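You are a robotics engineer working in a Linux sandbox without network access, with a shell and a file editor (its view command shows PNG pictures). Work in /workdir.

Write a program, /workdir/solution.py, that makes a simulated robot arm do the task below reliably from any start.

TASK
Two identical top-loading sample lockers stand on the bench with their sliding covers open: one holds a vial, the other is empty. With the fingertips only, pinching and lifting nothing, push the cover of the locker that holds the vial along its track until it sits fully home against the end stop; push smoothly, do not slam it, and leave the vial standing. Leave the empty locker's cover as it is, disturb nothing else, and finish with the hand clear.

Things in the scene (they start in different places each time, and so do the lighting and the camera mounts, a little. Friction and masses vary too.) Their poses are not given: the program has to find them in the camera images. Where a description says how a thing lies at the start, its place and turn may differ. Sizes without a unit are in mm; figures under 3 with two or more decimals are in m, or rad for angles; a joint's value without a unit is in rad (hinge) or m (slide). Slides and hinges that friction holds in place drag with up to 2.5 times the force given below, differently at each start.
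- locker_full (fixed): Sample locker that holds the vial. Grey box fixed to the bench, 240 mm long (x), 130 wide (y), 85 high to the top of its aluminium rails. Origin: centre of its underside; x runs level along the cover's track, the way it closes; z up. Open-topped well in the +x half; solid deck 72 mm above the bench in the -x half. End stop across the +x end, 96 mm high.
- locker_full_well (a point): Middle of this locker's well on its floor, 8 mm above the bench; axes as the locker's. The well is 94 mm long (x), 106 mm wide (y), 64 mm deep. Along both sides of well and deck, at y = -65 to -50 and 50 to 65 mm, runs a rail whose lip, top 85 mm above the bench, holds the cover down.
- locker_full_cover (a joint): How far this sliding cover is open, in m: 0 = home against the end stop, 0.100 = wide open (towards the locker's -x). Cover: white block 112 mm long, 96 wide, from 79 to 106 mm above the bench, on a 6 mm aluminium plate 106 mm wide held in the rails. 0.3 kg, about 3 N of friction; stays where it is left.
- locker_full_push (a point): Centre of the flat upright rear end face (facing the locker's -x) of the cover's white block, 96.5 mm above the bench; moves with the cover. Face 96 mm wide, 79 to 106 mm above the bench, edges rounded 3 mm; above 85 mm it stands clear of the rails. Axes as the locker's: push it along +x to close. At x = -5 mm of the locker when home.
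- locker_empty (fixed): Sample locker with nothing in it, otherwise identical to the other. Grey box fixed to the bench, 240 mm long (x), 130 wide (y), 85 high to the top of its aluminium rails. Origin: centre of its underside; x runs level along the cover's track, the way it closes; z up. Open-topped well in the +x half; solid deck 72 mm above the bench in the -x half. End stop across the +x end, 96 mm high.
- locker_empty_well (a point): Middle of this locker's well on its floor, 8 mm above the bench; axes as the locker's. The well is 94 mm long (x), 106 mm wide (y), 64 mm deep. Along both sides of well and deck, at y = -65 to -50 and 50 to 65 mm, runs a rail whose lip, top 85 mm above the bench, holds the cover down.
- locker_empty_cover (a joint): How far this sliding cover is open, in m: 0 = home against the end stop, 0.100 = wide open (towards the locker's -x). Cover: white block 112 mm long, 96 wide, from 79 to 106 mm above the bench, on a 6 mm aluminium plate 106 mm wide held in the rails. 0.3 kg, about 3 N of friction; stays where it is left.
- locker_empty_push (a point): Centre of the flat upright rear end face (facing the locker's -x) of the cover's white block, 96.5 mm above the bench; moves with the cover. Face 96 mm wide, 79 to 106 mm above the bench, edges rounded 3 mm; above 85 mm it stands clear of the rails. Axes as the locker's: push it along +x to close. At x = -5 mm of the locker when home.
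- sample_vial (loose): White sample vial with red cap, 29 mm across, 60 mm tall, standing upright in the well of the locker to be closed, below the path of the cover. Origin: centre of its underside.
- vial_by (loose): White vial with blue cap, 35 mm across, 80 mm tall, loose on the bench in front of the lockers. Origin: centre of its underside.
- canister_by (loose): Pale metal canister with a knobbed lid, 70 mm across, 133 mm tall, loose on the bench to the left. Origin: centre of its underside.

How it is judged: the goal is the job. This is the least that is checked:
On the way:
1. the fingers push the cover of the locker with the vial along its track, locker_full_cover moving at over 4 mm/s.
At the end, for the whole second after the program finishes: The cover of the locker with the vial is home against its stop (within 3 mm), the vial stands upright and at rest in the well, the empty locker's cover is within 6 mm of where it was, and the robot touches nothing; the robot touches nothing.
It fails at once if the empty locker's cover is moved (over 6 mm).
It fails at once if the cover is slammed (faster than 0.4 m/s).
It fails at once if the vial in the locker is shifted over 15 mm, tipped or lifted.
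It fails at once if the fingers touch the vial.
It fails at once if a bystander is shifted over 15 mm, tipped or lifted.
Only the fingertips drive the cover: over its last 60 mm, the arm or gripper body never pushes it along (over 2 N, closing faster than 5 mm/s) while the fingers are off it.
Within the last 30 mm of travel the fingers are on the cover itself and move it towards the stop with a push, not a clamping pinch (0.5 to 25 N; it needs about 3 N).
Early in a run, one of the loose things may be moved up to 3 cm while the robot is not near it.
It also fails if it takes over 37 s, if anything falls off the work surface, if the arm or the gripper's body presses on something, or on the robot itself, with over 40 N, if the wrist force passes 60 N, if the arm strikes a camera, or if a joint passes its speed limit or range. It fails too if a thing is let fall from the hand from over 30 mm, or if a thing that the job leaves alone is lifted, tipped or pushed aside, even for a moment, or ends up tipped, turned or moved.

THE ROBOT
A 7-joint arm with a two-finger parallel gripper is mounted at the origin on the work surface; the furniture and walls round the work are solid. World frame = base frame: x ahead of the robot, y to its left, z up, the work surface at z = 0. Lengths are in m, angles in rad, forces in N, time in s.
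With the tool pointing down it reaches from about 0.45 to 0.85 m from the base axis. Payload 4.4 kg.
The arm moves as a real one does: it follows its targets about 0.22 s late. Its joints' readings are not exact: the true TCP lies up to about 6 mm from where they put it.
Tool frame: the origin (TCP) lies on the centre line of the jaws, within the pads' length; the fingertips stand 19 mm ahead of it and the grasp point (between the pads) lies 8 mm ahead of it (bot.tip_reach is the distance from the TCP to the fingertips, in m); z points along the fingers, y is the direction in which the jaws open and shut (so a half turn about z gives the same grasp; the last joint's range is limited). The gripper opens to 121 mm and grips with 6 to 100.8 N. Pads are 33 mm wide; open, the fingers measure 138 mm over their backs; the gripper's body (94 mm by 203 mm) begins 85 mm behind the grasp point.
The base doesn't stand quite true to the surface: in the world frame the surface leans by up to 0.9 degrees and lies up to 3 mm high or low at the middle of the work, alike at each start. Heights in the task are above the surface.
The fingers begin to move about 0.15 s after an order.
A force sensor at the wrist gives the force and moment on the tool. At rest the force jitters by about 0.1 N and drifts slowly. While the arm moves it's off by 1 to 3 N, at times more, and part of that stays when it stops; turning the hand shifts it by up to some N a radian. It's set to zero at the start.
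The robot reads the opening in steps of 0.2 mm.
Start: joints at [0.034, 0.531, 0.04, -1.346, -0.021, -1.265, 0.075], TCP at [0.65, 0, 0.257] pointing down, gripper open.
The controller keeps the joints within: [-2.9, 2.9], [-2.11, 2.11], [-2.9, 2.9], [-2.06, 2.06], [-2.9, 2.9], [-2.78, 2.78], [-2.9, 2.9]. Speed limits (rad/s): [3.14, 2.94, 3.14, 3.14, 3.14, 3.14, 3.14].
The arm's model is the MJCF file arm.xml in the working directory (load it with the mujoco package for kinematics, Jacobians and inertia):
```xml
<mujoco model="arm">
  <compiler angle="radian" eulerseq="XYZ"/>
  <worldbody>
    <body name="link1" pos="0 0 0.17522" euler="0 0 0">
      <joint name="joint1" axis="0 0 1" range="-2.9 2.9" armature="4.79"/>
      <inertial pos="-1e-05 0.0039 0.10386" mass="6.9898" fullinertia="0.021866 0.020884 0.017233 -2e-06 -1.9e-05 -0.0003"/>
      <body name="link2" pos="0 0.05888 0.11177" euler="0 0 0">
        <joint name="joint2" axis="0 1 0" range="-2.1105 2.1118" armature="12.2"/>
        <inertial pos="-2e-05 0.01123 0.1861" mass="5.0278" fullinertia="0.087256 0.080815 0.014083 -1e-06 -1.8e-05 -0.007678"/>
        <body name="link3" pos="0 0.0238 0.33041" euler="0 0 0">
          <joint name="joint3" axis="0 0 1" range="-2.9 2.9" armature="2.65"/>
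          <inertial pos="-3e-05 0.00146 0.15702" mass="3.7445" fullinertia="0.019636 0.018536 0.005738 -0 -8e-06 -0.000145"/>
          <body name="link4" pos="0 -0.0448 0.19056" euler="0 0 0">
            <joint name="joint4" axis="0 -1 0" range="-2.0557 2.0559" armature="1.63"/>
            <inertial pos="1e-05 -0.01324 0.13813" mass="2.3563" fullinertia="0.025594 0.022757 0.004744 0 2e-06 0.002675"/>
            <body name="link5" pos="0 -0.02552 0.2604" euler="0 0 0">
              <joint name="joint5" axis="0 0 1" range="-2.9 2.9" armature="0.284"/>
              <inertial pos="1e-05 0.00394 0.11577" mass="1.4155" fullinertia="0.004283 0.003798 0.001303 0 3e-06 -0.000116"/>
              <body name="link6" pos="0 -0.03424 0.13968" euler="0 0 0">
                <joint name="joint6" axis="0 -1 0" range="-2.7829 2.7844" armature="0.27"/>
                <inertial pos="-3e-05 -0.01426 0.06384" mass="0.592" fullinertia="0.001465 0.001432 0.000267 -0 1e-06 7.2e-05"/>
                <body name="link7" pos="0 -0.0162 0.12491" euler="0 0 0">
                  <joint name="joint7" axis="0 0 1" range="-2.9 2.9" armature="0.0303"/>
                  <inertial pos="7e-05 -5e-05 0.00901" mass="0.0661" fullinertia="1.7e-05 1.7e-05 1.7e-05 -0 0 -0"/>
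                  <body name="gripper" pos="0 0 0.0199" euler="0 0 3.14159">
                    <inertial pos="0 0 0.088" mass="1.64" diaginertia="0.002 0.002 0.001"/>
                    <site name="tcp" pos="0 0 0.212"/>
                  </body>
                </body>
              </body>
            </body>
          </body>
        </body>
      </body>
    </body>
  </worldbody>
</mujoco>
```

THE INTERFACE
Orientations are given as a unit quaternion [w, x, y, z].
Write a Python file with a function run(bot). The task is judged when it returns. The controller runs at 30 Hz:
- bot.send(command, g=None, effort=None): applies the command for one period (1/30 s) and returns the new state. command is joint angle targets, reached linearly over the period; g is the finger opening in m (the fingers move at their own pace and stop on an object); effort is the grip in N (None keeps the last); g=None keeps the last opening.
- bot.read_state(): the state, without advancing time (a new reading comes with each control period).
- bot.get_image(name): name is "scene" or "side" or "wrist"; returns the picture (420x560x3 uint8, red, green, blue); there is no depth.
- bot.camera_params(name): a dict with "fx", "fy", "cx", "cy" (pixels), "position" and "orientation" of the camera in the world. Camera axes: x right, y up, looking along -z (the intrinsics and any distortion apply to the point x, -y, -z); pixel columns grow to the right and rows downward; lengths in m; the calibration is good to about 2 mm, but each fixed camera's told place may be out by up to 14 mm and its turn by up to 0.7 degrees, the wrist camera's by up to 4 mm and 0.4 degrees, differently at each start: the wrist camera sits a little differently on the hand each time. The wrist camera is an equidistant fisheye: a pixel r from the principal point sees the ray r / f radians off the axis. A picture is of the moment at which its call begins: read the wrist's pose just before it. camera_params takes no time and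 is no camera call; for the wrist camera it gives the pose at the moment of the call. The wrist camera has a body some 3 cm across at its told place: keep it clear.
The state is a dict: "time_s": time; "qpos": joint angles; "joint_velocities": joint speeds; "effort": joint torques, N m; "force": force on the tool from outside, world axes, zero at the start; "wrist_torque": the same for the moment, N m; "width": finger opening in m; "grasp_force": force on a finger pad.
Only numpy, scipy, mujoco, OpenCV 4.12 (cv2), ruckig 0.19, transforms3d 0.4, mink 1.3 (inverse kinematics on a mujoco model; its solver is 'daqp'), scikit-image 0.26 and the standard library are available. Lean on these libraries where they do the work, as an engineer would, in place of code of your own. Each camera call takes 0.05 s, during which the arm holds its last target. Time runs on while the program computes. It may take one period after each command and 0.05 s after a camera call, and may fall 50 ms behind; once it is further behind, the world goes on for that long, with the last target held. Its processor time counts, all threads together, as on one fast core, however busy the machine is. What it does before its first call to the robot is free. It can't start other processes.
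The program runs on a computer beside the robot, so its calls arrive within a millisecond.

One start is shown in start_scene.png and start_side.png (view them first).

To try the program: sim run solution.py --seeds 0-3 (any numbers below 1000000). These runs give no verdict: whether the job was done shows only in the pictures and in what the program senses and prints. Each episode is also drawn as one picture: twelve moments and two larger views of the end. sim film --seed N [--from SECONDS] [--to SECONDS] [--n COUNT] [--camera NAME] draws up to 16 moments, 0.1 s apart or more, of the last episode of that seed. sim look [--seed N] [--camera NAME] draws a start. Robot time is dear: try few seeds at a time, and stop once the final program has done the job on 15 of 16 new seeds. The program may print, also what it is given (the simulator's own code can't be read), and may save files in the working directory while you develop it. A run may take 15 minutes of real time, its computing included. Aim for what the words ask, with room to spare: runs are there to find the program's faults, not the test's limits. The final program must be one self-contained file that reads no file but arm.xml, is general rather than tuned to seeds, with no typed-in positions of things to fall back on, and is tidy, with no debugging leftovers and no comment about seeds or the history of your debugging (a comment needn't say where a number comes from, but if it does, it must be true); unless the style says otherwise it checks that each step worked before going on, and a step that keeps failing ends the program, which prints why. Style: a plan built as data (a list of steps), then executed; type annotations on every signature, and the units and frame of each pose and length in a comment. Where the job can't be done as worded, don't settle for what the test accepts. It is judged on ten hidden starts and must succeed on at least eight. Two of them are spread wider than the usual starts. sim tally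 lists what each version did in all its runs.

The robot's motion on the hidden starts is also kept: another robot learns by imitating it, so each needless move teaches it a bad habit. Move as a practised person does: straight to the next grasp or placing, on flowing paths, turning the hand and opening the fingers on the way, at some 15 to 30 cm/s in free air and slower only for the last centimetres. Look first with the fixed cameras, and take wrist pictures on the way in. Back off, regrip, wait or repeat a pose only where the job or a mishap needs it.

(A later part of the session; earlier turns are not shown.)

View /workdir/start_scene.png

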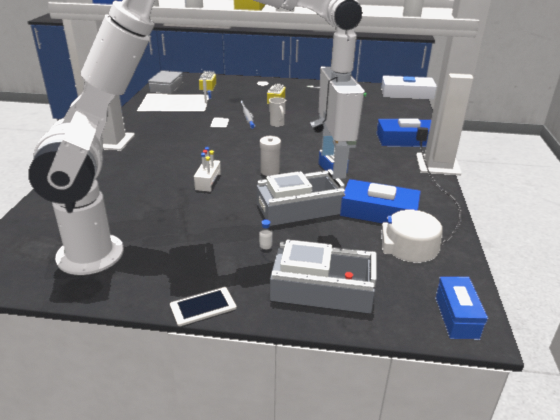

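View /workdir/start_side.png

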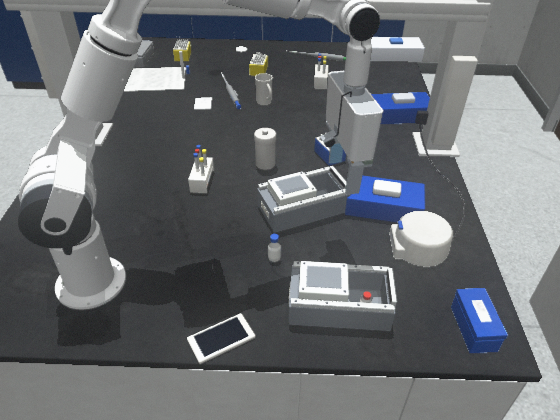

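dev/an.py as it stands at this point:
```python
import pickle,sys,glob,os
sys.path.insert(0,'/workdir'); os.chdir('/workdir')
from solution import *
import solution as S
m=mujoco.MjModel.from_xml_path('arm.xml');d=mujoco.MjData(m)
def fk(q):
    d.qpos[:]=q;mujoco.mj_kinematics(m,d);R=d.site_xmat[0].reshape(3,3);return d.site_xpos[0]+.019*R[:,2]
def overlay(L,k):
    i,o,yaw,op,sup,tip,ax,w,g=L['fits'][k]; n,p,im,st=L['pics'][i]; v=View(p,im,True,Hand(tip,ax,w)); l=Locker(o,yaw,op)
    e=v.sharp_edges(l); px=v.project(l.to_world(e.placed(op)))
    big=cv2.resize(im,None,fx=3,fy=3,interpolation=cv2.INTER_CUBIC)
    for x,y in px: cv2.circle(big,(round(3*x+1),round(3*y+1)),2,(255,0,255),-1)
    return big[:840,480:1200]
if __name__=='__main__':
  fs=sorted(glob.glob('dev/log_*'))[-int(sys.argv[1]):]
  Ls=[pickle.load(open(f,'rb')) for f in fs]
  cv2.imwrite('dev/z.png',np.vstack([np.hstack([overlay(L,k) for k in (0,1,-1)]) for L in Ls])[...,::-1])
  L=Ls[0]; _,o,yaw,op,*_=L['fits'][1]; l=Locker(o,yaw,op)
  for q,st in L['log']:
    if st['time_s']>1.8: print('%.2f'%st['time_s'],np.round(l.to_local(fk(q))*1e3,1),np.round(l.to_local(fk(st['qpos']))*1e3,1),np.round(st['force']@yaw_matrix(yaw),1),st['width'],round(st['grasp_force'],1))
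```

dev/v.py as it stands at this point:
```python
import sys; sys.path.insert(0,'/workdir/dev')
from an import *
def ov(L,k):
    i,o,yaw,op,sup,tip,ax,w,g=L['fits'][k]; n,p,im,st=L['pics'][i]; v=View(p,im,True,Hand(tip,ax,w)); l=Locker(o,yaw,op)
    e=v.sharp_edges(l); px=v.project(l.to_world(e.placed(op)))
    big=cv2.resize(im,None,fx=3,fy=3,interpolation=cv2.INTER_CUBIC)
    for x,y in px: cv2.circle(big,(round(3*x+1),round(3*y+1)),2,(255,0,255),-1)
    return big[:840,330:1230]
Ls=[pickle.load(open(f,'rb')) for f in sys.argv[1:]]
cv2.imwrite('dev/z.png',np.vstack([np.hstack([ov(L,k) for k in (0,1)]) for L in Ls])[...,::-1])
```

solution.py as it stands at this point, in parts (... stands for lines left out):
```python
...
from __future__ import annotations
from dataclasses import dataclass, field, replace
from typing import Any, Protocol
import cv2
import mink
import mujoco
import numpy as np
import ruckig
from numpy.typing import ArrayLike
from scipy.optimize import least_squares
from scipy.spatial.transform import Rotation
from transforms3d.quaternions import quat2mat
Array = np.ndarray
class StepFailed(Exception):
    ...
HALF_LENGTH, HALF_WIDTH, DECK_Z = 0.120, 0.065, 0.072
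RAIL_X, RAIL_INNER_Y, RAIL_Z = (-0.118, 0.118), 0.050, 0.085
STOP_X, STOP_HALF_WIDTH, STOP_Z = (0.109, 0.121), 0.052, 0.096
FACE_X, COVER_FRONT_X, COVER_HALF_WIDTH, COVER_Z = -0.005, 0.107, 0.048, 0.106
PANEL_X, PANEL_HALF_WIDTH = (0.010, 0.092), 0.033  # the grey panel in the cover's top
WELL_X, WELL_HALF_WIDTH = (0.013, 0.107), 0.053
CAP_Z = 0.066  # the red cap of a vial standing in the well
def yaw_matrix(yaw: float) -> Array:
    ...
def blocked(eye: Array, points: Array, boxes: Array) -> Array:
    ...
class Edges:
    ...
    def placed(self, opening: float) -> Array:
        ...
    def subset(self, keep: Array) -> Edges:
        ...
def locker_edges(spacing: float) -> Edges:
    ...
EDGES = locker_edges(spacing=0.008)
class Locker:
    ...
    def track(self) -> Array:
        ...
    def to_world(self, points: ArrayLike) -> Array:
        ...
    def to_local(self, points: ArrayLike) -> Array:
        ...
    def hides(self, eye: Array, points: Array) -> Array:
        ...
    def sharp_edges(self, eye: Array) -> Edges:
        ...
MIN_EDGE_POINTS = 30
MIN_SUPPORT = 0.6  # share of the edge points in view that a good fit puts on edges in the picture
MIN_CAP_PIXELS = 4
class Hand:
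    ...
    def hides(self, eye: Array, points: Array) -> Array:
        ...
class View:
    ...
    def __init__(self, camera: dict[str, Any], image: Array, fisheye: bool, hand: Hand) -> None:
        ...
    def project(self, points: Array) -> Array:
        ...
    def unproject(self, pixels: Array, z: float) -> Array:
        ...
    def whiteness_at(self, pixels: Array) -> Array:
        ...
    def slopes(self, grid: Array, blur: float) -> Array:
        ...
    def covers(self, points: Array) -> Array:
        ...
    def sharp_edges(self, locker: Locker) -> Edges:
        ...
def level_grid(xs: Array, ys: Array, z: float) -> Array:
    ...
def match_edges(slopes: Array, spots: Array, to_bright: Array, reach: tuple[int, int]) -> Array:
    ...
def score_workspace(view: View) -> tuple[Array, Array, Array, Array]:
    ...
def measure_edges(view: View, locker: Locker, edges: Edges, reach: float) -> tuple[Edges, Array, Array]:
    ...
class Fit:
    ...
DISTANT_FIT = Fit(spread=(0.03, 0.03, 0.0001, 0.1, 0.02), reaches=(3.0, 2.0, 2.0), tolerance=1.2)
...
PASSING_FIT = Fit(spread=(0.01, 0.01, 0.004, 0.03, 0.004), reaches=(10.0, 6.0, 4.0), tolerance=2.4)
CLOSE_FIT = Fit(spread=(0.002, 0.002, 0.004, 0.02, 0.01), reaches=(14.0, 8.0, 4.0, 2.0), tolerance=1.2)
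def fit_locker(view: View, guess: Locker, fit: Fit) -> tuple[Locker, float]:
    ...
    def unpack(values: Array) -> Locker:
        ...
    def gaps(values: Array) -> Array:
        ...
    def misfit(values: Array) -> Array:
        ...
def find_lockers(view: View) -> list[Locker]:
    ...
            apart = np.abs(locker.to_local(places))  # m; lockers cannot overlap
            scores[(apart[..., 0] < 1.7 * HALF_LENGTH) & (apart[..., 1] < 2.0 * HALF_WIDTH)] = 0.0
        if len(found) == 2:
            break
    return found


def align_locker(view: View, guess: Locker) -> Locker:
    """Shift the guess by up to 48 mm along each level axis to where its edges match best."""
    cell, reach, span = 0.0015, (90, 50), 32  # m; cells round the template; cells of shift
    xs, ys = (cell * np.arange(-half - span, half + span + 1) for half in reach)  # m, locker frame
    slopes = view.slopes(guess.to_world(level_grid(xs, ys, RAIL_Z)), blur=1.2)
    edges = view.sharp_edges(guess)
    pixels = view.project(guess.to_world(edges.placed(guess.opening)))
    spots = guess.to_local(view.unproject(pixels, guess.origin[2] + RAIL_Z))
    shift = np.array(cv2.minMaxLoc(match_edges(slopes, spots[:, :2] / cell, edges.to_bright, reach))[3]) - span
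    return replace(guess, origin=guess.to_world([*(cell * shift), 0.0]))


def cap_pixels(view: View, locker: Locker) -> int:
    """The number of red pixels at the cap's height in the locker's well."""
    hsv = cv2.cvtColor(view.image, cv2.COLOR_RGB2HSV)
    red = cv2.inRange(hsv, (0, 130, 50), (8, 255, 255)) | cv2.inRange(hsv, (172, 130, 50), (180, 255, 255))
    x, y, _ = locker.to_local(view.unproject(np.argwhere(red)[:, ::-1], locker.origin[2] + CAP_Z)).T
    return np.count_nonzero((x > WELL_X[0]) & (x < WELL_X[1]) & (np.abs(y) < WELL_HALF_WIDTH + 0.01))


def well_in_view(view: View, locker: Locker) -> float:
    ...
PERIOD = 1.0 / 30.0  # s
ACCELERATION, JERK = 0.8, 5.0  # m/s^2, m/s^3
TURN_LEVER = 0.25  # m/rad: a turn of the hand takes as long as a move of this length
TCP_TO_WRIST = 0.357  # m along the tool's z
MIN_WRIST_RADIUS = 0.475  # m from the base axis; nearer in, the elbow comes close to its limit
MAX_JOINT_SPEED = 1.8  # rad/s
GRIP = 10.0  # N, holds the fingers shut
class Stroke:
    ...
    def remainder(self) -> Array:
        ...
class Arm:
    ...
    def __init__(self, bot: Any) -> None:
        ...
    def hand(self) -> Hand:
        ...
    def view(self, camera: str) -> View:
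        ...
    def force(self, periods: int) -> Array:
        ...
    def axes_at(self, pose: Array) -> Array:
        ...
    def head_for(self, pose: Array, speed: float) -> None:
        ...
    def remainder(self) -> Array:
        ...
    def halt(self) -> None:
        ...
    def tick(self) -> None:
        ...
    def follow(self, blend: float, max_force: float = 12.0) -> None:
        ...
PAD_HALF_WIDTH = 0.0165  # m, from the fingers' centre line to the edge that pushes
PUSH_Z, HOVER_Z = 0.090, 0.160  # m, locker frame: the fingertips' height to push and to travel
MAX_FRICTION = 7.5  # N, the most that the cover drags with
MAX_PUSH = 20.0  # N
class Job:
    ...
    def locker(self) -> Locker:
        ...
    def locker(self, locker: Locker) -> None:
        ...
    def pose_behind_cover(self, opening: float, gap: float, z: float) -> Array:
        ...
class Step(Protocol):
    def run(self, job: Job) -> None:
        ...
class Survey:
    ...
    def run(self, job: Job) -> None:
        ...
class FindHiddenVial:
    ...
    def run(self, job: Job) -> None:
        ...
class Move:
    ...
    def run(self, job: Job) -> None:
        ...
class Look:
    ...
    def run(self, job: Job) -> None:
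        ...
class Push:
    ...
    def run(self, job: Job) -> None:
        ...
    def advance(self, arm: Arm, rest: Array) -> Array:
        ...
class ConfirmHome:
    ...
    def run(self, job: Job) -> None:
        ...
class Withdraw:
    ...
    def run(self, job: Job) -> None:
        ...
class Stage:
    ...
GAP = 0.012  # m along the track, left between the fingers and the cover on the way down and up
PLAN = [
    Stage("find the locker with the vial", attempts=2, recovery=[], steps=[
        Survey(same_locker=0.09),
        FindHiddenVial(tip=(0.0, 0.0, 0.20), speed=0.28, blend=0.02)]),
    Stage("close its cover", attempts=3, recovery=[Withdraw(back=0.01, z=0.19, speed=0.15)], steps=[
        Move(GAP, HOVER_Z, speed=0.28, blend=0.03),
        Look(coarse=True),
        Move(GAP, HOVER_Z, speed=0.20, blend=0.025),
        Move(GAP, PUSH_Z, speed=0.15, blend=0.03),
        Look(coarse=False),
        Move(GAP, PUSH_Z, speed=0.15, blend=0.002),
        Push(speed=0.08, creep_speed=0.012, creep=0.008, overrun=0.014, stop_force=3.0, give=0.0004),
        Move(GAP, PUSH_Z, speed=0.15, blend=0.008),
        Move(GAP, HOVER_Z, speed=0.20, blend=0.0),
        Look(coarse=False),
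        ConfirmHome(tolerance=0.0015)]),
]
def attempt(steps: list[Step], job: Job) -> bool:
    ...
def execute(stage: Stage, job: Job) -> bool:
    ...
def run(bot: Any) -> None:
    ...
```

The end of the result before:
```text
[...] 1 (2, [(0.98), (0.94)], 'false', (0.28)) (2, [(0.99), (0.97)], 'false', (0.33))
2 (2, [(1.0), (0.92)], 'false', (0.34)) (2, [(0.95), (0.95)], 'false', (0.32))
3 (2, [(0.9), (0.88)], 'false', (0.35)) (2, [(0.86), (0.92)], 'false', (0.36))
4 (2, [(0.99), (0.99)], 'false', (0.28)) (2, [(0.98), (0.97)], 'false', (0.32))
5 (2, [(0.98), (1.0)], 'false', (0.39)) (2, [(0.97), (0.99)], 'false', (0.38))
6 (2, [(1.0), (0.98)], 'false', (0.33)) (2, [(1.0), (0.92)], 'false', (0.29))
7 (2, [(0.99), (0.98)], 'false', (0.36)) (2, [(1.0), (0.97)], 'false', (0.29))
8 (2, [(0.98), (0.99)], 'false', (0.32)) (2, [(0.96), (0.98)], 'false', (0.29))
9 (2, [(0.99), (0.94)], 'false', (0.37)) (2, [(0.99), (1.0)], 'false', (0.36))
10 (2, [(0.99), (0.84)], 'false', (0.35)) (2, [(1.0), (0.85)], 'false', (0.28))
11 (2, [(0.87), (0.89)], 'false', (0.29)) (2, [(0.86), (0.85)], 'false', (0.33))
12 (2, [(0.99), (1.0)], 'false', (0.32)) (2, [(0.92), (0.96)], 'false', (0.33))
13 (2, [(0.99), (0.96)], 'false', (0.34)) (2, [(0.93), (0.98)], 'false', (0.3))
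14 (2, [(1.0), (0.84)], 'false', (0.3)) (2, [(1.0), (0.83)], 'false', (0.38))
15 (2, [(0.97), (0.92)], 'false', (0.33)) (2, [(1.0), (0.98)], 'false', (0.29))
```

```bash
cd /workdir; cat > dev/t5.py <<'E'
import sys; sys.path.insert(0,'/workdir/dev')
from an import *
np.set_printoptions(suppress=True); rng=np.random.default_rng(0)
f=sorted(glob.glob('dev/log_*'))[2]; print(f)
L=pickle.load(open(f,'rb')); V=[]
for i,o,yaw,op,sup,tip,ax,w,g in L['fits']:
    n,p,im,st=L['pics'][i]; V.append(View(p,im,True,Hand(tip,ax,w)))
ref=Locker(*L['fits'][2][1:4]); g=L['fits'][0][-1]
for dx in np.arange(-.04,.041,.01):
    gs=Locker(ref.to_world([dx,.01,0])*[1,1,0],g[1],g[2]); al=align_locker(V[0],gs); a,s1=fit_locker(V[0],al,PASSING_FIT); b,s2=fit_locker(V[1],a,CLOSE_FIT)
    print(round(dx,2),(ref.to_local(al.origin)*1e3).round(1),(ref.to_local(a.origin)*1e3).round(1),round(a.opening*1e3,1),round(s1,2),(ref.to_local(b.origin)*1e3).round(1),round(b.opening*1e3,1),round(s2,2))
E
python dev/t5.py; python dev/v.py $(ls dev/log_* | sed -n 3p)
```

View /workdir/dev/z.png

```text
dev/log_1799218796387003214.pkl
-0.04 [ 0.8 -1.1 -7. ] [ 0.3 -0.9 -1.8] 78.7 0.99 [ 0.9 -0.7 -1.1] 78.3 0.95
-0.03 [ 0.3 -1.3 -7. ] [ 0.3 -0.9 -1.7] 78.7 0.99 [ 0.9 -0.7 -1.2] 78.3 0.95
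-0.02 [-0.2 -1.6 -7. ] [ 0.3 -0.9 -1.8] 78.7 0.99 [ 0.9 -0.7 -1.2] 78.3 0.95
-0.01 [-0.8 -0.3 -7. ] [ 0.3 -0.9 -1.8] 78.7 0.99 [ 0.9 -0.7 -1.2] 78.3 0.95
0.0 [-2.8 -0.6 -7. ] [ 0.3 -0.9 -1.8] 78.7 0.99 [ 0.9 -0.7 -1.1] 78.3 0.95
0.01 [-3.3 -0.8 -7. ] [ 0.3 -0.9 -1.8] 78.6 0.99 [ 0.9 -0.7 -1.2] 78.3 0.95
0.02 [-3.8 -1.  -7. ] [ 0.3 -0.9 -1.7] 78.6 0.99 [ 0.9 -0.7 -1.2] 78.3 0.95
0.03 [-4.3 -1.3 -7. ] [ 0.2 -0.9 -1.7] 78.6 0.99 [ 0.9 -0.7 -1.2] 78.3 0.95
0.04 [-6.3 -1.5 -7. ] [ 0.3 -0.9 -1.8] 78.7 0.99 [ 0.9 -0.7 -1.2] 78.3 0.95
```

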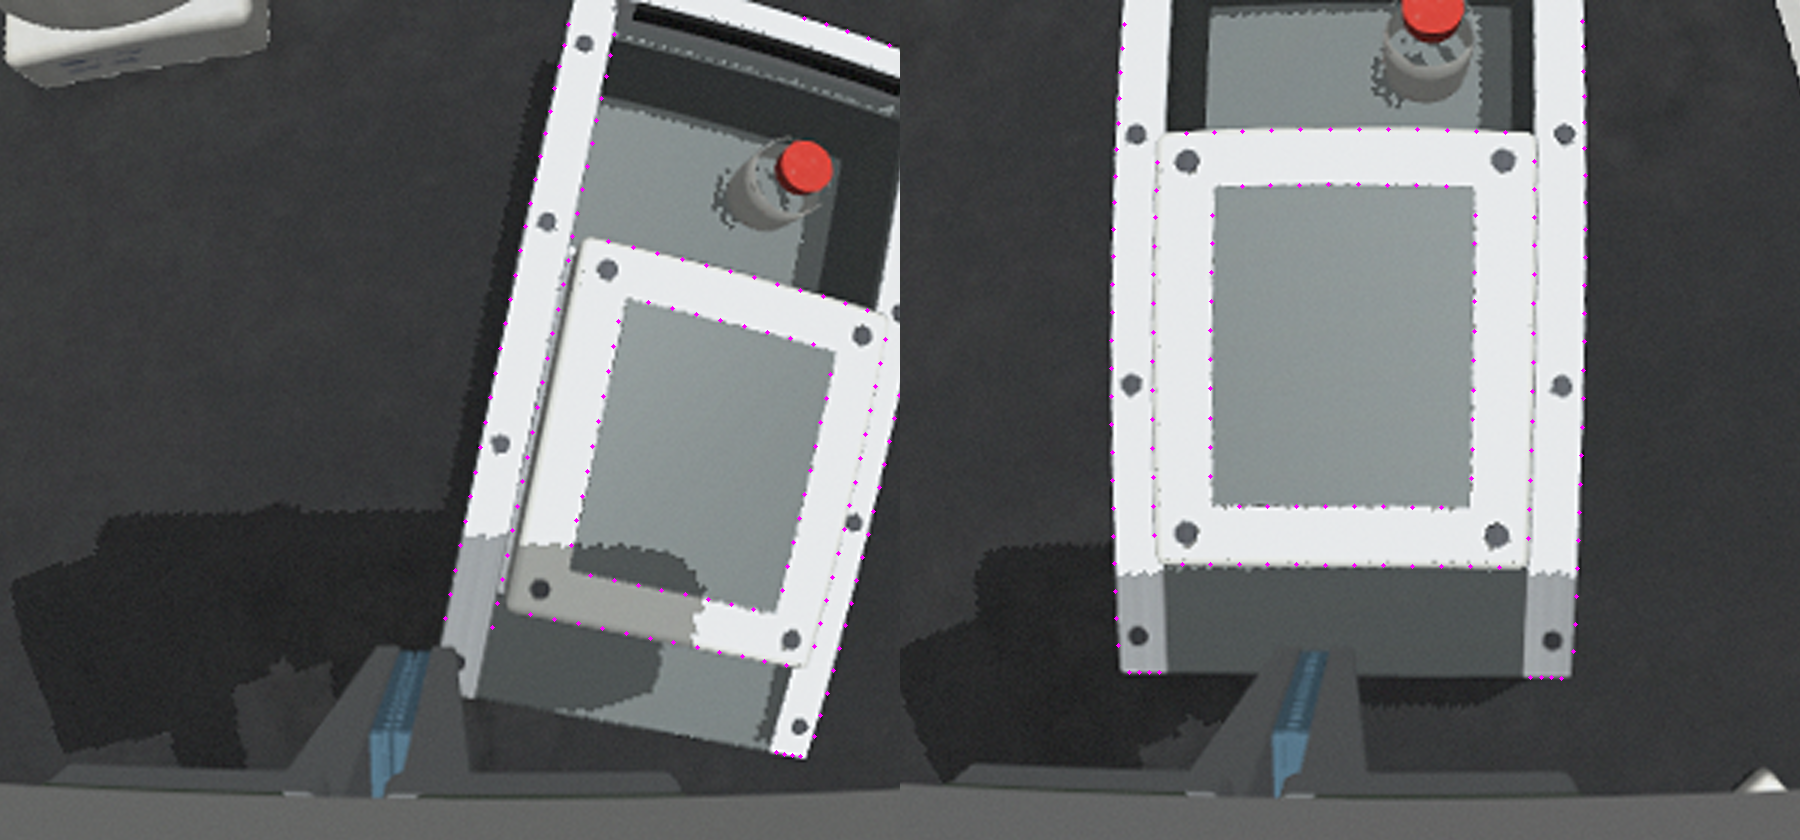

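```bash
cd /workdir; python - <<'E'
s=open('solution.py').read()
a=s.index("def align_locker"); b=s.index("def cap_pixels")
s=s[:a]+'''def align_locker(view: View, guess: Locker) -> Locker:
    """Shift the guess by up to about 5 cm along each level axis to where its edges match best."""
    cell, reach = 0.0015, (90, 50)  # m; cells round the template
    for span in (32, 10):  # cells of shift; the second round has the right perspective
        xs, ys = (cell * np.arange(-half - span, half + span + 1) for half in reach)  # m, locker frame
        slopes = view.slopes(guess.to_world(level_grid(xs, ys, RAIL_Z)), blur=1.2)
        edges = view.sharp_edges(guess)
        pixels = view.project(guess.to_world(edges.placed(guess.opening)))
        spots = guess.to_local(view.unproject(pixels, guess.origin[2] + RAIL_Z))
        scores = match_edges(slopes, spots[:, :2] / cell, edges.to_bright, reach)
        shift = cell * (np.array(cv2.minMaxLoc(scores)[3]) - span)  # m, locker frame
        guess = replace(guess, origin=guess.to_world([*shift, 0.0]))
    return guess


'''+s[b:]
open('solution.py','w').write(s)
E
cat > dev/t6.py <<'E'
import sys; sys.path.insert(0,'/workdir/dev')
from an import *
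np.set_printoptions(suppress=True); cv2.setNumThreads(1)
rng=np.random.default_rng(0); N=int(sys.argv[1])
for f in sorted(glob.glob('dev/log_*')):
    L=pickle.load(open(f,'rb')); V=[]
    if len(L['fits'])!=3: continue
    for i,o,yaw,op,sup,tip,ax,w,g in L['fits']:
        n,p,im,st=L['pics'][i]; V.append(View(p,im,True,Hand(tip,ax,w)))
    ref,s3=fit_locker(V[2],Locker(*L['fits'][2][1:4]),CLOSE_FIT); g=L['fits'][0][-1]; bad=0
    for k in range(N):
        gs=Locker(ref.origin*[1,1,0]+[*rng.uniform(-.033,.033,2),0],g[1]+rng.uniform(-.02,.02),g[2]+rng.uniform(-.004,.004))
        al=align_locker(V[0],gs); a,s1=fit_locker(V[0],al,PASSING_FIT); b,s2=fit_locker(V[1],a,CLOSE_FIT)
        e=ref.to_local(b.origin)*1e3
        if np.abs(e[:2]).max()>3 or min(s1,s2)<.75:
            bad+=1
            if bad<4: print('   ',(ref.to_local(al.origin)*1e3).round(1),round(gs.opening*1e3,1),(ref.to_local(a.origin)*1e3).round(1),round(a.opening*1e3,1),e.round(1),round(s1,2),round(s2,2))
    print(f[-12:],'bad',bad)
E
python dev/t6.py 150
```

```text
90632426.pkl bad 0
86483396.pkl bad 0
87003214.pkl bad 0
09837704.pkl bad 0
63848977.pkl bad 0
17947946.pkl bad 0
28631369.pkl bad 0
79234045.pkl bad 0
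```

```bash
cd /workdir; cat > dev/hid.py <<'E'
import sys; sys.path.insert(0,'/workdir'); sys.path.insert(0,'/workdir/dev')
import solution as S, wrap
o=S.Survey.run
def r(self,job):
    o(self,job); job.vial_seen=False; job.lockers.reverse()
S.Survey.run=r
run=wrap.run
E
cat > dev/short.py <<'E'
import sys; sys.path.insert(0,'/workdir'); sys.path.insert(0,'/workdir/dev')
import solution as S, wrap, dataclasses
o=S.Push.run; n=[0]
def r(self,job):
    n[0]+=1
    o(dataclasses.replace(self,overrun=-0.003) if n[0]==1 else self,job)
S.Push.run=r
run=wrap.run
E
sim run dev/wrap.py --seeds 12,15 | grep -v drawn; sim run dev/hid.py --seeds 14| grep -v 'run$'; sim run dev/short.py --seeds 12 | grep -v 'run$'
```

```text
seed 12: ran (6.91 s, 0.47 s of it while the program computed)
  peaks (forces smoothed over 0.04 s; joint_speed as a share of its limit): {'wrist_N': 14.85, 'joint_speed': 0.19}
  printed:
       survey [ 604.3 -196.6   -0. ] yaw -28.30 open 76.1 True
       wrist t=1.59 [ 611.9 -198.1    5.1] yaw -29.62 open 78.7 sup 0.99 tip [-97.3  65.  183.2]
       wrist t=2.11 [ 612.5 -198.1    5.8] yaw -29.52 open 78.3 sup 0.96 tip [-112.3    1.8  144.4]
       push: mid F [-7.2  1.6  5. ] end F [-10.8   3.2   4.7] end tip [-24.2   0.4  91.6] r0 0.534 q4 -1.85
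       wrist t=5.56 [ 612.1 -197.1    6.9] yaw -29.53 open 0.4 sup 0.96 tip [-34.4  -0.4 151.1]
    The cover is home.
       Surv@0.0 Find@0.6 Move@0.6 Look@1.6 Move@1.6 Move@1.6 Look@2.1 Move@2.2 Push@2.4 Move@4.6 Move@4.8 Look@5.6 Conf@5.6
       /workdir/dev/log_1799219009000123167.pkl
seed 15: ran (7.65 s, 0.48 s of it while the program computed)
  peaks (forces smoothed over 0.04 s; joint_speed as a share of its limit): {'wrist_N': 12.77, 'joint_speed': 0.3}
  printed:
       survey [621.6 185.   -0. ] yaw -28.57 open 97.1 True
       wrist t=1.87 [620.5 192.1   4.5] yaw -29.03 open 100.1 sup 0.97 tip [-57.5 -46.8 177.5]
       wrist t=2.45 [621.2 189.6   0.5] yaw -28.89 open 96.3 sup 1.00 tip [-132.6    1.2  149.3]
       push: mid F [-6.   1.1  4. ] end F [-9.4  2.   3.7] end tip [-21.9   1.   92.1] r0 0.566 q4 -1.77
       wrist t=6.30 [621.1 190.3   4.2] yaw -28.89 open 0.0 sup 0.99 tip [-32.6  -0.  148.7]
    The cover is home.
       Surv@0.0 Find@0.6 Move@0.6 Look@1.9 Move@1.9 Move@2.0 Look@2.5 Move@2.5 Push@2.8 Move@5.3 Move@5.5 Look@6.3 Conf@6.3
       /workdir/dev/log_1799219011122841875.pkl
2 run
seed 14: ran (9.11 s, 0.47 s of it while the program computed)
  peaks (forces smoothed over 0.04 s; joint_speed as a share of its limit): {'wrist_N': 11.22, 'joint_speed': 0.27}
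  printed:
       survey [626.9 179.   -0. ] yaw 14.92 open 81.4 False
       wrist t=3.49 [535.  -89.5   1.1] yaw 35.60 open 91.4 sup 0.96 tip [-53.   10.5 181.4]
       wrist t=4.04 [535.3 -90.    1.7] yaw 35.60 open 90.5 sup 0.94 tip [-122.1    2.   144.4]
       push: mid F [-5.3 -0.2  2. ] end F [-9.   0.6  2.8] end tip [-21.5   0.5  90.9] r0 0.463 q4 -2.00
       wrist t=7.76 [534.5 -89.7   1.7] yaw 35.79 open 0.0 sup 0.98 tip [-32.3  -1.2 152.2]
    The cover is home.
       Surv@0.0 Find@0.6 Move@2.8 Look@3.5 Move@3.5 Move@3.6 Look@4.0 Move@4.1 Push@4.3 Move@6.8 Move@7.0 Look@7.8 Conf@7.8
       /workdir/dev/log_1799219019226009211.pkl
seed 14 drawn, picture: /workdir/pics/film_29_14.png
seed 12: ran (9.51 s, 0.47 s of it while the program computed)
  peaks (forces smoothed over 0.04 s; joint_speed as a share of its limit): {'wrist_N': 15.32, 'joint_speed': 0.19}
  printed:
       survey [ 604.3 -196.6   -0. ] yaw -28.30 open 76.1 True
       wrist t=1.59 [ 611.9 -198.1    5.1] yaw -29.62 open 78.7 sup 0.99 tip [-97.3  65.  183.2]
       wrist t=2.11 [ 612.5 -198.1    5.8] yaw -29.52 open 78.3 sup 0.96 tip [-112.3    1.8  144.4]
    Push failed: the end stop was not felt
       wrist t=5.22 [ 612.1 -196.8    6.2] yaw -29.52 open 3.5 sup 0.99 tip [-36.4  -0.4 185.5]
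       wrist t=5.88 [ 612.1 -197.2    6.8] yaw -29.56 open 3.7 sup 0.94 tip [-37.1   0.6 147.1]
       push: mid F [0.3 0.  0.2] end F [-10.8   3.3   6.3] end tip [-23.4   0.4  90. ] r0 0.607 q4 -1.85
       wrist t=8.16 [ 612.1 -197.1    6.8] yaw -29.55 open 0.4 sup 0.96 tip [-34.4   0.  152.2]
    The cover is home.
       Surv@0.0 Find@0.6 Move@0.6 Look@1.6 Move@1.6 Move@1.6 Look@2.1 Move@2.2 Push@2.4 With@4.1 Move@5.2 Look@5.2 Move@5.3 Move@5.4 Look@5.9 Move@5.9 Push@6.2 Move@7.2 Move@7.4 Look@8.2 Conf@8.2
       /workdir/dev/log_1799219026242721800.pkl
seed 12 drawn, picture: /workdir/pics/film_30_12.png
```

```bash
cd /workdir; cat > dev/t7.py <<'E'
import sys; sys.path.insert(0,'/workdir/dev')
from an import *
L=pickle.load(open('dev/log_1799219009000123167.pkl','rb'))
t=np.array([s['time_s'] for q,s in L['log']]); P=np.array([fk(s['qpos']) for q,s in L['log']]); w=np.array([s['width'] for q,s in L['log']])
print('shut at',t[np.argmax(w<.002)]); v=np.linalg.norm(np.diff(P,axis=0),axis=1)/np.diff(t)
print(' '.join('%.1f:%d'%(a,b*1e3) for a,b in zip(t[1::3],v[::3])))
E
python dev/t7.py; awk 'length>120{print FILENAME":"FNR}' solution.py; python - <<'E'
import ast
s=open('/workdir/solution.py').read(); t=ast.parse(s)
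for n in ast.walk(t):
    if isinstance(n,ast.FunctionDef) and (n.returns is None or any(a.annotation is None and a.arg!='self' for a in n.args.args)): print('unannotated',n.name)
import re,collections
for name in set(re.findall(r'\b[A-Z][A-Z_]{2,}\b',s))|{'field','replace','Protocol','ArrayLike','Rotation'}:
    if len(re.findall(r'\b'+name+r'\b',s))<2: print('once',name)
E
```

```text
shut at 1.5917
0.7:0 0.8:0 0.9:16 1.0:69 1.1:135 1.2:200 1.3:245 1.4:266 1.5:275 1.6:275 1.7:199 1.8:147 1.9:102 2.0:85 2.2:132 2.3:111 2.4:108 2.5:92 2.6:47 2.7:27 2.8:69 2.9:45 3.0:75 3.1:78 3.2:78 3.3:78 3.4:78 3.5:79 3.6:77 3.7:62 3.8:32 3.9:17 4.0:12 4.1:12 4.2:11 4.3:11 4.4:11 4.5:5 4.6:0 4.7:0 4.8:2 4.9:28 5.0:50 5.1:50 5.2:101 5.3:152 5.4:160 5.5:125
once BORDER_REPLICATE
once TM_CCORR
once INTER_LINEAR
```

```bash
cd /workdir; sim run solution.py --seeds 100-107 | grep -v printed
```

```text
seed 100: ran (7.42 s, 0.45 s of it while the program computed)
  peaks (forces smoothed over 0.04 s; joint_speed as a share of its limit): {'wrist_N': 11.32, 'joint_speed': 0.3}
    The cover is home.
seed 101: ran (7.21 s, 0.44 s of it while the program computed)
  peaks (forces smoothed over 0.04 s; joint_speed as a share of its limit): {'wrist_N': 11.6, 'joint_speed': 0.3}
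    The cover is home.
seed 102: ran (7.16 s, 0.46 s of it while the program computed)
  peaks (forces smoothed over 0.04 s; joint_speed as a share of its limit): {'wrist_N': 15.7, 'joint_speed': 0.21}
    The cover is home.
seed 103: ran (7.81 s, 0.44 s of it while the program computed)
  peaks (forces smoothed over 0.04 s; joint_speed as a share of its limit): {'wrist_N': 13.19, 'joint_speed': 0.17}
    The cover is home.
seed 104: ran (7.56 s, 0.46 s of it while the program computed)
  peaks (forces smoothed over 0.04 s; joint_speed as a share of its limit): {'wrist_N': 12.97, 'joint_speed': 0.28}
    The cover is home.
seed 105: ran (7.02 s, 0.45 s of it while the program computed)
  peaks (forces smoothed over 0.04 s; joint_speed as a share of its limit): {'wrist_N': 14.11, 'joint_speed': 0.16}
    The cover is home.
seed 106: ran (7.29 s, 0.46 s of it while the program computed)
  peaks (forces smoothed over 0.04 s; joint_speed as a share of its limit): {'wrist_N': 11.91, 'joint_speed': 0.22}
    The cover is home.
seed 107: ran (10.55 s, 0.48 s of it while the program computed)
  peaks (forces smoothed over 0.04 s; joint_speed as a share of its limit): {'wrist_N': 16.04, 'joint_speed': 0.2}
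    Push failed: the end stop was not felt
    The cover is home.
seed 100 drawn, picture: /workdir/pics/film_38_100.png
seed 101 drawn, picture: /workdir/pics/film_38_101.png
seed 102 drawn, picture: /workdir/pics/film_38_102.png
seed 103 drawn, picture: /workdir/pics/film_38_103.png
seed 104 drawn, picture: /workdir/pics/film_38_104.png
seed 105 drawn, picture: /workdir/pics/film_38_105.png
seed 106 drawn, picture: /workdir/pics/film_38_106.png
seed 107 drawn, picture: /workdir/pics/film_38_107.png
8 run
```

```bash
cd /workdir; sim run dev/wrap.py --seeds 107 | grep -v drawn; python dev/an.py 1 | awk '$1>2.3 && $1<6' | awk 'NR%2==0'
```

View /workdir/dev/z.png

```text
seed 107: ran (10.47 s, 0.44 s of it while the program computed)
  peaks (forces smoothed over 0.04 s; joint_speed as a share of its limit): {'wrist_N': 16.62, 'joint_speed': 0.2}
  printed:
       survey [596.6 151.8  -0. ] yaw 15.52 open 61.4 True
       wrist t=1.52 [600.7 170.9  -1.5] yaw 15.19 open 58.7 sup 0.91 tip [-63.3 -77.3 190.9]
       wrist t=2.17 [601.2 169.   -0.4] yaw 14.98 open 58.6 sup 0.97 tip [-92.7  -1.7 144.2]
    Push failed: the end stop was not felt
       wrist t=6.53 [615.4 173.3  -0.9] yaw 15.03 open 0.5 sup 0.99 tip [-33.9  -0.6 188.6]
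       wrist t=7.08 [615.6 172.9   0.1] yaw 15.03 open 0.8 sup 0.98 tip [-35.9   0.7 147.8]
       push: mid F [ 0.2 -0.1 -0. ] end F [-11.2   2.5   8.6] end tip [-23.    0.3  89.9] r0 0.605 q4 -1.86
       wrist t=9.12 [615.3 172.9   0.3] yaw 15.00 open 0.3 sup 0.98 tip [-33.1  -0.4 152.1]
    The cover is home.
       Surv@0.0 Find@0.6 Move@0.6 Look@1.5 Move@1.6 Move@1.7 Look@2.2 Move@2.2 Push@2.5 With@5.3 Move@6.4 Look@6.5 Move@6.6 Move@6.6 Look@7.1 Move@7.1 Push@7.4 Move@8.2 Move@8.3 Look@9.1 Conf@9.2
       /workdir/dev/log_1799219097741066660.pkl
1 run
2.36 [-92.1   0.6  97.7] [-92.8   0.8 120.6] [0.4 1.  0.1] 0.000549 0.0
2.42 [-92.1   0.   92.7] [-92.4   0.8 113.5] [ 0.9 -0.  -0. ] 0.000549 0.0
2.49 [-92.1   0.   90.4] [-92.2   0.8 106.5] [ 0.5  0.2 -0.1] 0.000549 0.0
2.56 [-91.3  -0.   90. ] [-92.3   0.8 100.2] [ 0.7  0.2 -0.6] 0.000549 0.0
2.62 [-88.3  -0.   90. ] [-92.5   0.7  95.6] [ 0.1  0.3 -0.7] 0.000549 0.0
2.69 [-83.5  -0.   90. ] [-92.    0.6  92.9] [0.3 0.3 0.3] 0.000549 0.0
2.76 [-78.2  -0.   90. ] [-90.9   0.4  91.4] [-0.5  0.3 -0.3] 0.000549 0.0
2.83 [-72.9  -0.   90. ] [-87.4   0.4  90.9] [ 0.2  0.2 -0.4] 0.000549 0.0
2.89 [-67.5  -0.   89.9] [-82.7   0.3  90.8] [ 0.5 -0.2  0. ] 0.000549 0.0
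2.96 [-62.2  -0.   90. ] [-79.    0.2  90.5] [-5.1  1.   4.3] 0.000549 2.4
3.02 [-56.9  -0.   90.1] [-74.6   0.2  90.2] [-4.5  0.9  4.6] 0.000549 2.4
3.09 [-51.5  -0.   90.2] [-69.1   0.1  90.1] [-4.1  0.6  4.3] 0.000549 2.4
3.16 [-46.2  -0.   90.4] [-63.6   0.1  90.1] [-4.8  1.1  4.9] 0.000549 2.4
3.23 [-40.9  -0.   90.5] [-58.1   0.1  90.1] [-4.1  1.2  4.9] 0.000549 2.4
3.29 [-35.6  -0.   90.6] [-52.6   0.1  90.2] [-4.6  1.4  4.3] 0.000549 2.4
3.36 [-31.6  -0.   90.7] [-47.3   0.1  90.3] [-3.9  1.3  4. ] 0.000549 2.4
3.42 [-29.7  -0.   90.8] [-42.    0.1  90.4] [-3.9  1.3  3.8] 0.000549 2.4
3.49 [-28.9  -0.   90.9] [-37.3   0.1  90.4] [-3.8  1.4  3.9] 0.000549 2.3
3.56 [-28.1  -0.   91.1] [-33.8   0.1  90.4] [-3.3  1.1  3.6] 0.000549 2.2
3.62 [-27.3  -0.   91.1] [-31.6   0.1  90.5] [-3.3  1.5  2.6] 0.000549 2.2
3.69 [-26.5  -0.   91.2] [-30.3   0.1  90.5] [-3.8  1.9  0.7] 0.000549 2.1
3.76 [-25.7  -0.   91.2] [-29.3   0.1  90.6] [-3.5  1.8 -0.8] 0.000549 2.1
3.83 [-24.9  -0.   91.2] [-28.4   0.1  90.7] [-3.9  1.5 -1.9] 0.000549 2.1
3.89 [-24.1  -0.   91.1] [-27.5   0.1  90.7] [-3.6  1.6 -2.8] 0.000549 2.1
3.96 [-23.3  -0.   91.1] [-26.6   0.1  90.7] [-3.3  1.4 -3.2] 0.000549 2.1
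4.03 [-22.5  -0.   91. ] [-25.7   0.1  90.8] [-3.6  1.5 -3.9] 0.000549 2.1
4.09 [-21.7  -0.   90.9] [-24.7   0.1  90.8] [-3.6  1.5 -3.6] 0.000549 2.1
4.16 [-20.9  -0.   90.8] [-23.8   0.1  90.8] [-3.9  1.7 -4.1] 0.000549 2.1
4.22 [-20.1  -0.   90.7] [-22.9   0.1  90.8] [-3.9  1.7 -3.3] 0.000549 2.1
4.29 [-19.3  -0.   90.6] [-21.9   0.1  90.8] [-3.9  1.5 -3.1] 0.000549 2.1
4.36 [-18.5  -0.   90.5] [-21.    0.1  90.8] [-4.1  1.3 -2.4] 0.000549 2.1
4.42 [-17.7  -0.   90.4] [-20.1   0.   90.8] [-3.7  1.3 -1.6] 0.000549 2.1
4.49 [-16.9  -0.   90.4] [-19.2   0.1  90.8] [-3.9  1.5 -0.9] 0.000549 2.1
4.56 [-16.1  -0.   90.4] [-18.3   0.1  90.8] [-3.7  1.6 -0.4] 0.000549 2.1
4.62 [-15.3  -0.   90.4] [-17.5   0.1  90.8] [-3.8  1.6  0. ] 0.000549 2.1
4.69 [-14.5  -0.   90.4] [-16.7   0.   90.8] [-3.7  1.7  1.1] 0.000549 2.1
4.76 [-13.7  -0.   90.4] [-15.8   0.   90.8] [-3.9  1.9  1.7] 0.000549 2.1
4.83 [-12.9  -0.   90.5] [-15.    0.1  90.8] [-4.   1.8  2.5] 0.000549 2.1
4.89 [-12.1  -0.   90.5] [-14.2   0.   90.8] [-4.2  2.   3.2] 0.000549 2.1
4.96 [-11.3  -0.   90.6] [-13.5   0.1  90.8] [-3.7  2.2  3.4] 0.000549 2.1
5.03 [-10.5  -0.   90.7] [-12.7   0.   90.8] [-3.8  2.2  3.1] 0.000549 2.1
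5.09 [-9.7 -0.  90.8] [-12.    0.   90.8] [-3.8  2.2  3.5] 0.000549 2.1
5.16 [-8.9 -0.  90.9] [-11.2   0.   90.8] [-3.6  2.1  3.3] 0.000549 2.1
5.22 [-8.1 -0.  91. ] [-10.5   0.   90.8] [-3.7  2.3  3.5] 0.000549 2.1
5.29 [-7.5 -0.  91.1] [-9.8  0.  90.8] [-3.8  2.2  3.1] 0.000549 2.1
5.36 [-9.4  0.  90.9] [-9.1  0.  90.8] [-3.7  2.3  2.6] 0.000549 2.1
5.42 [-9.5  0.  91.7] [-8.5  0.  90.9] [-3.2  2.2  3.2] 0.000549 2.1
5.49 [-9.8  0.  94.7] [-8.4  0.  90.8] [-3.3  2.   2.2] 0.000549 1.8
5.56 [-10.4   0.  101. ] [-8.4  0.  91. ] [-1.8  1.3 -2.2] 0.000549 1.0
5.62 [-11.3   0.  109.8] [-8.7 -0.3 92.3] [ 0.5  0.1 -1.4] 0.000549 0.0
5.69 [-12.3   0.  119.6] [-9.7 -0.5 95.8] [ 0.6 -0.3 -1.1] 0.000549 0.0
5.76 [-13.3   0.  129.6] [-10.5  -0.7 101.9] [ 0.3 -0.2 -0.8] 0.000549 0.0
5.83 [-14.3   0.  139.5] [-11.1  -0.7 110.1] [ 0.4 -0.2 -0.6] 0.000549 0.0
5.89 [-15.3   0.  149.5] [-11.8  -0.6 119.4] [ 0.9  0.  -0.7] 0.000549 0.0
5.96 [-16.3   0.  159.4] [-12.6  -0.6 129.1] [ 1.3  0.3 -0.4] 0.000549 0.0
```

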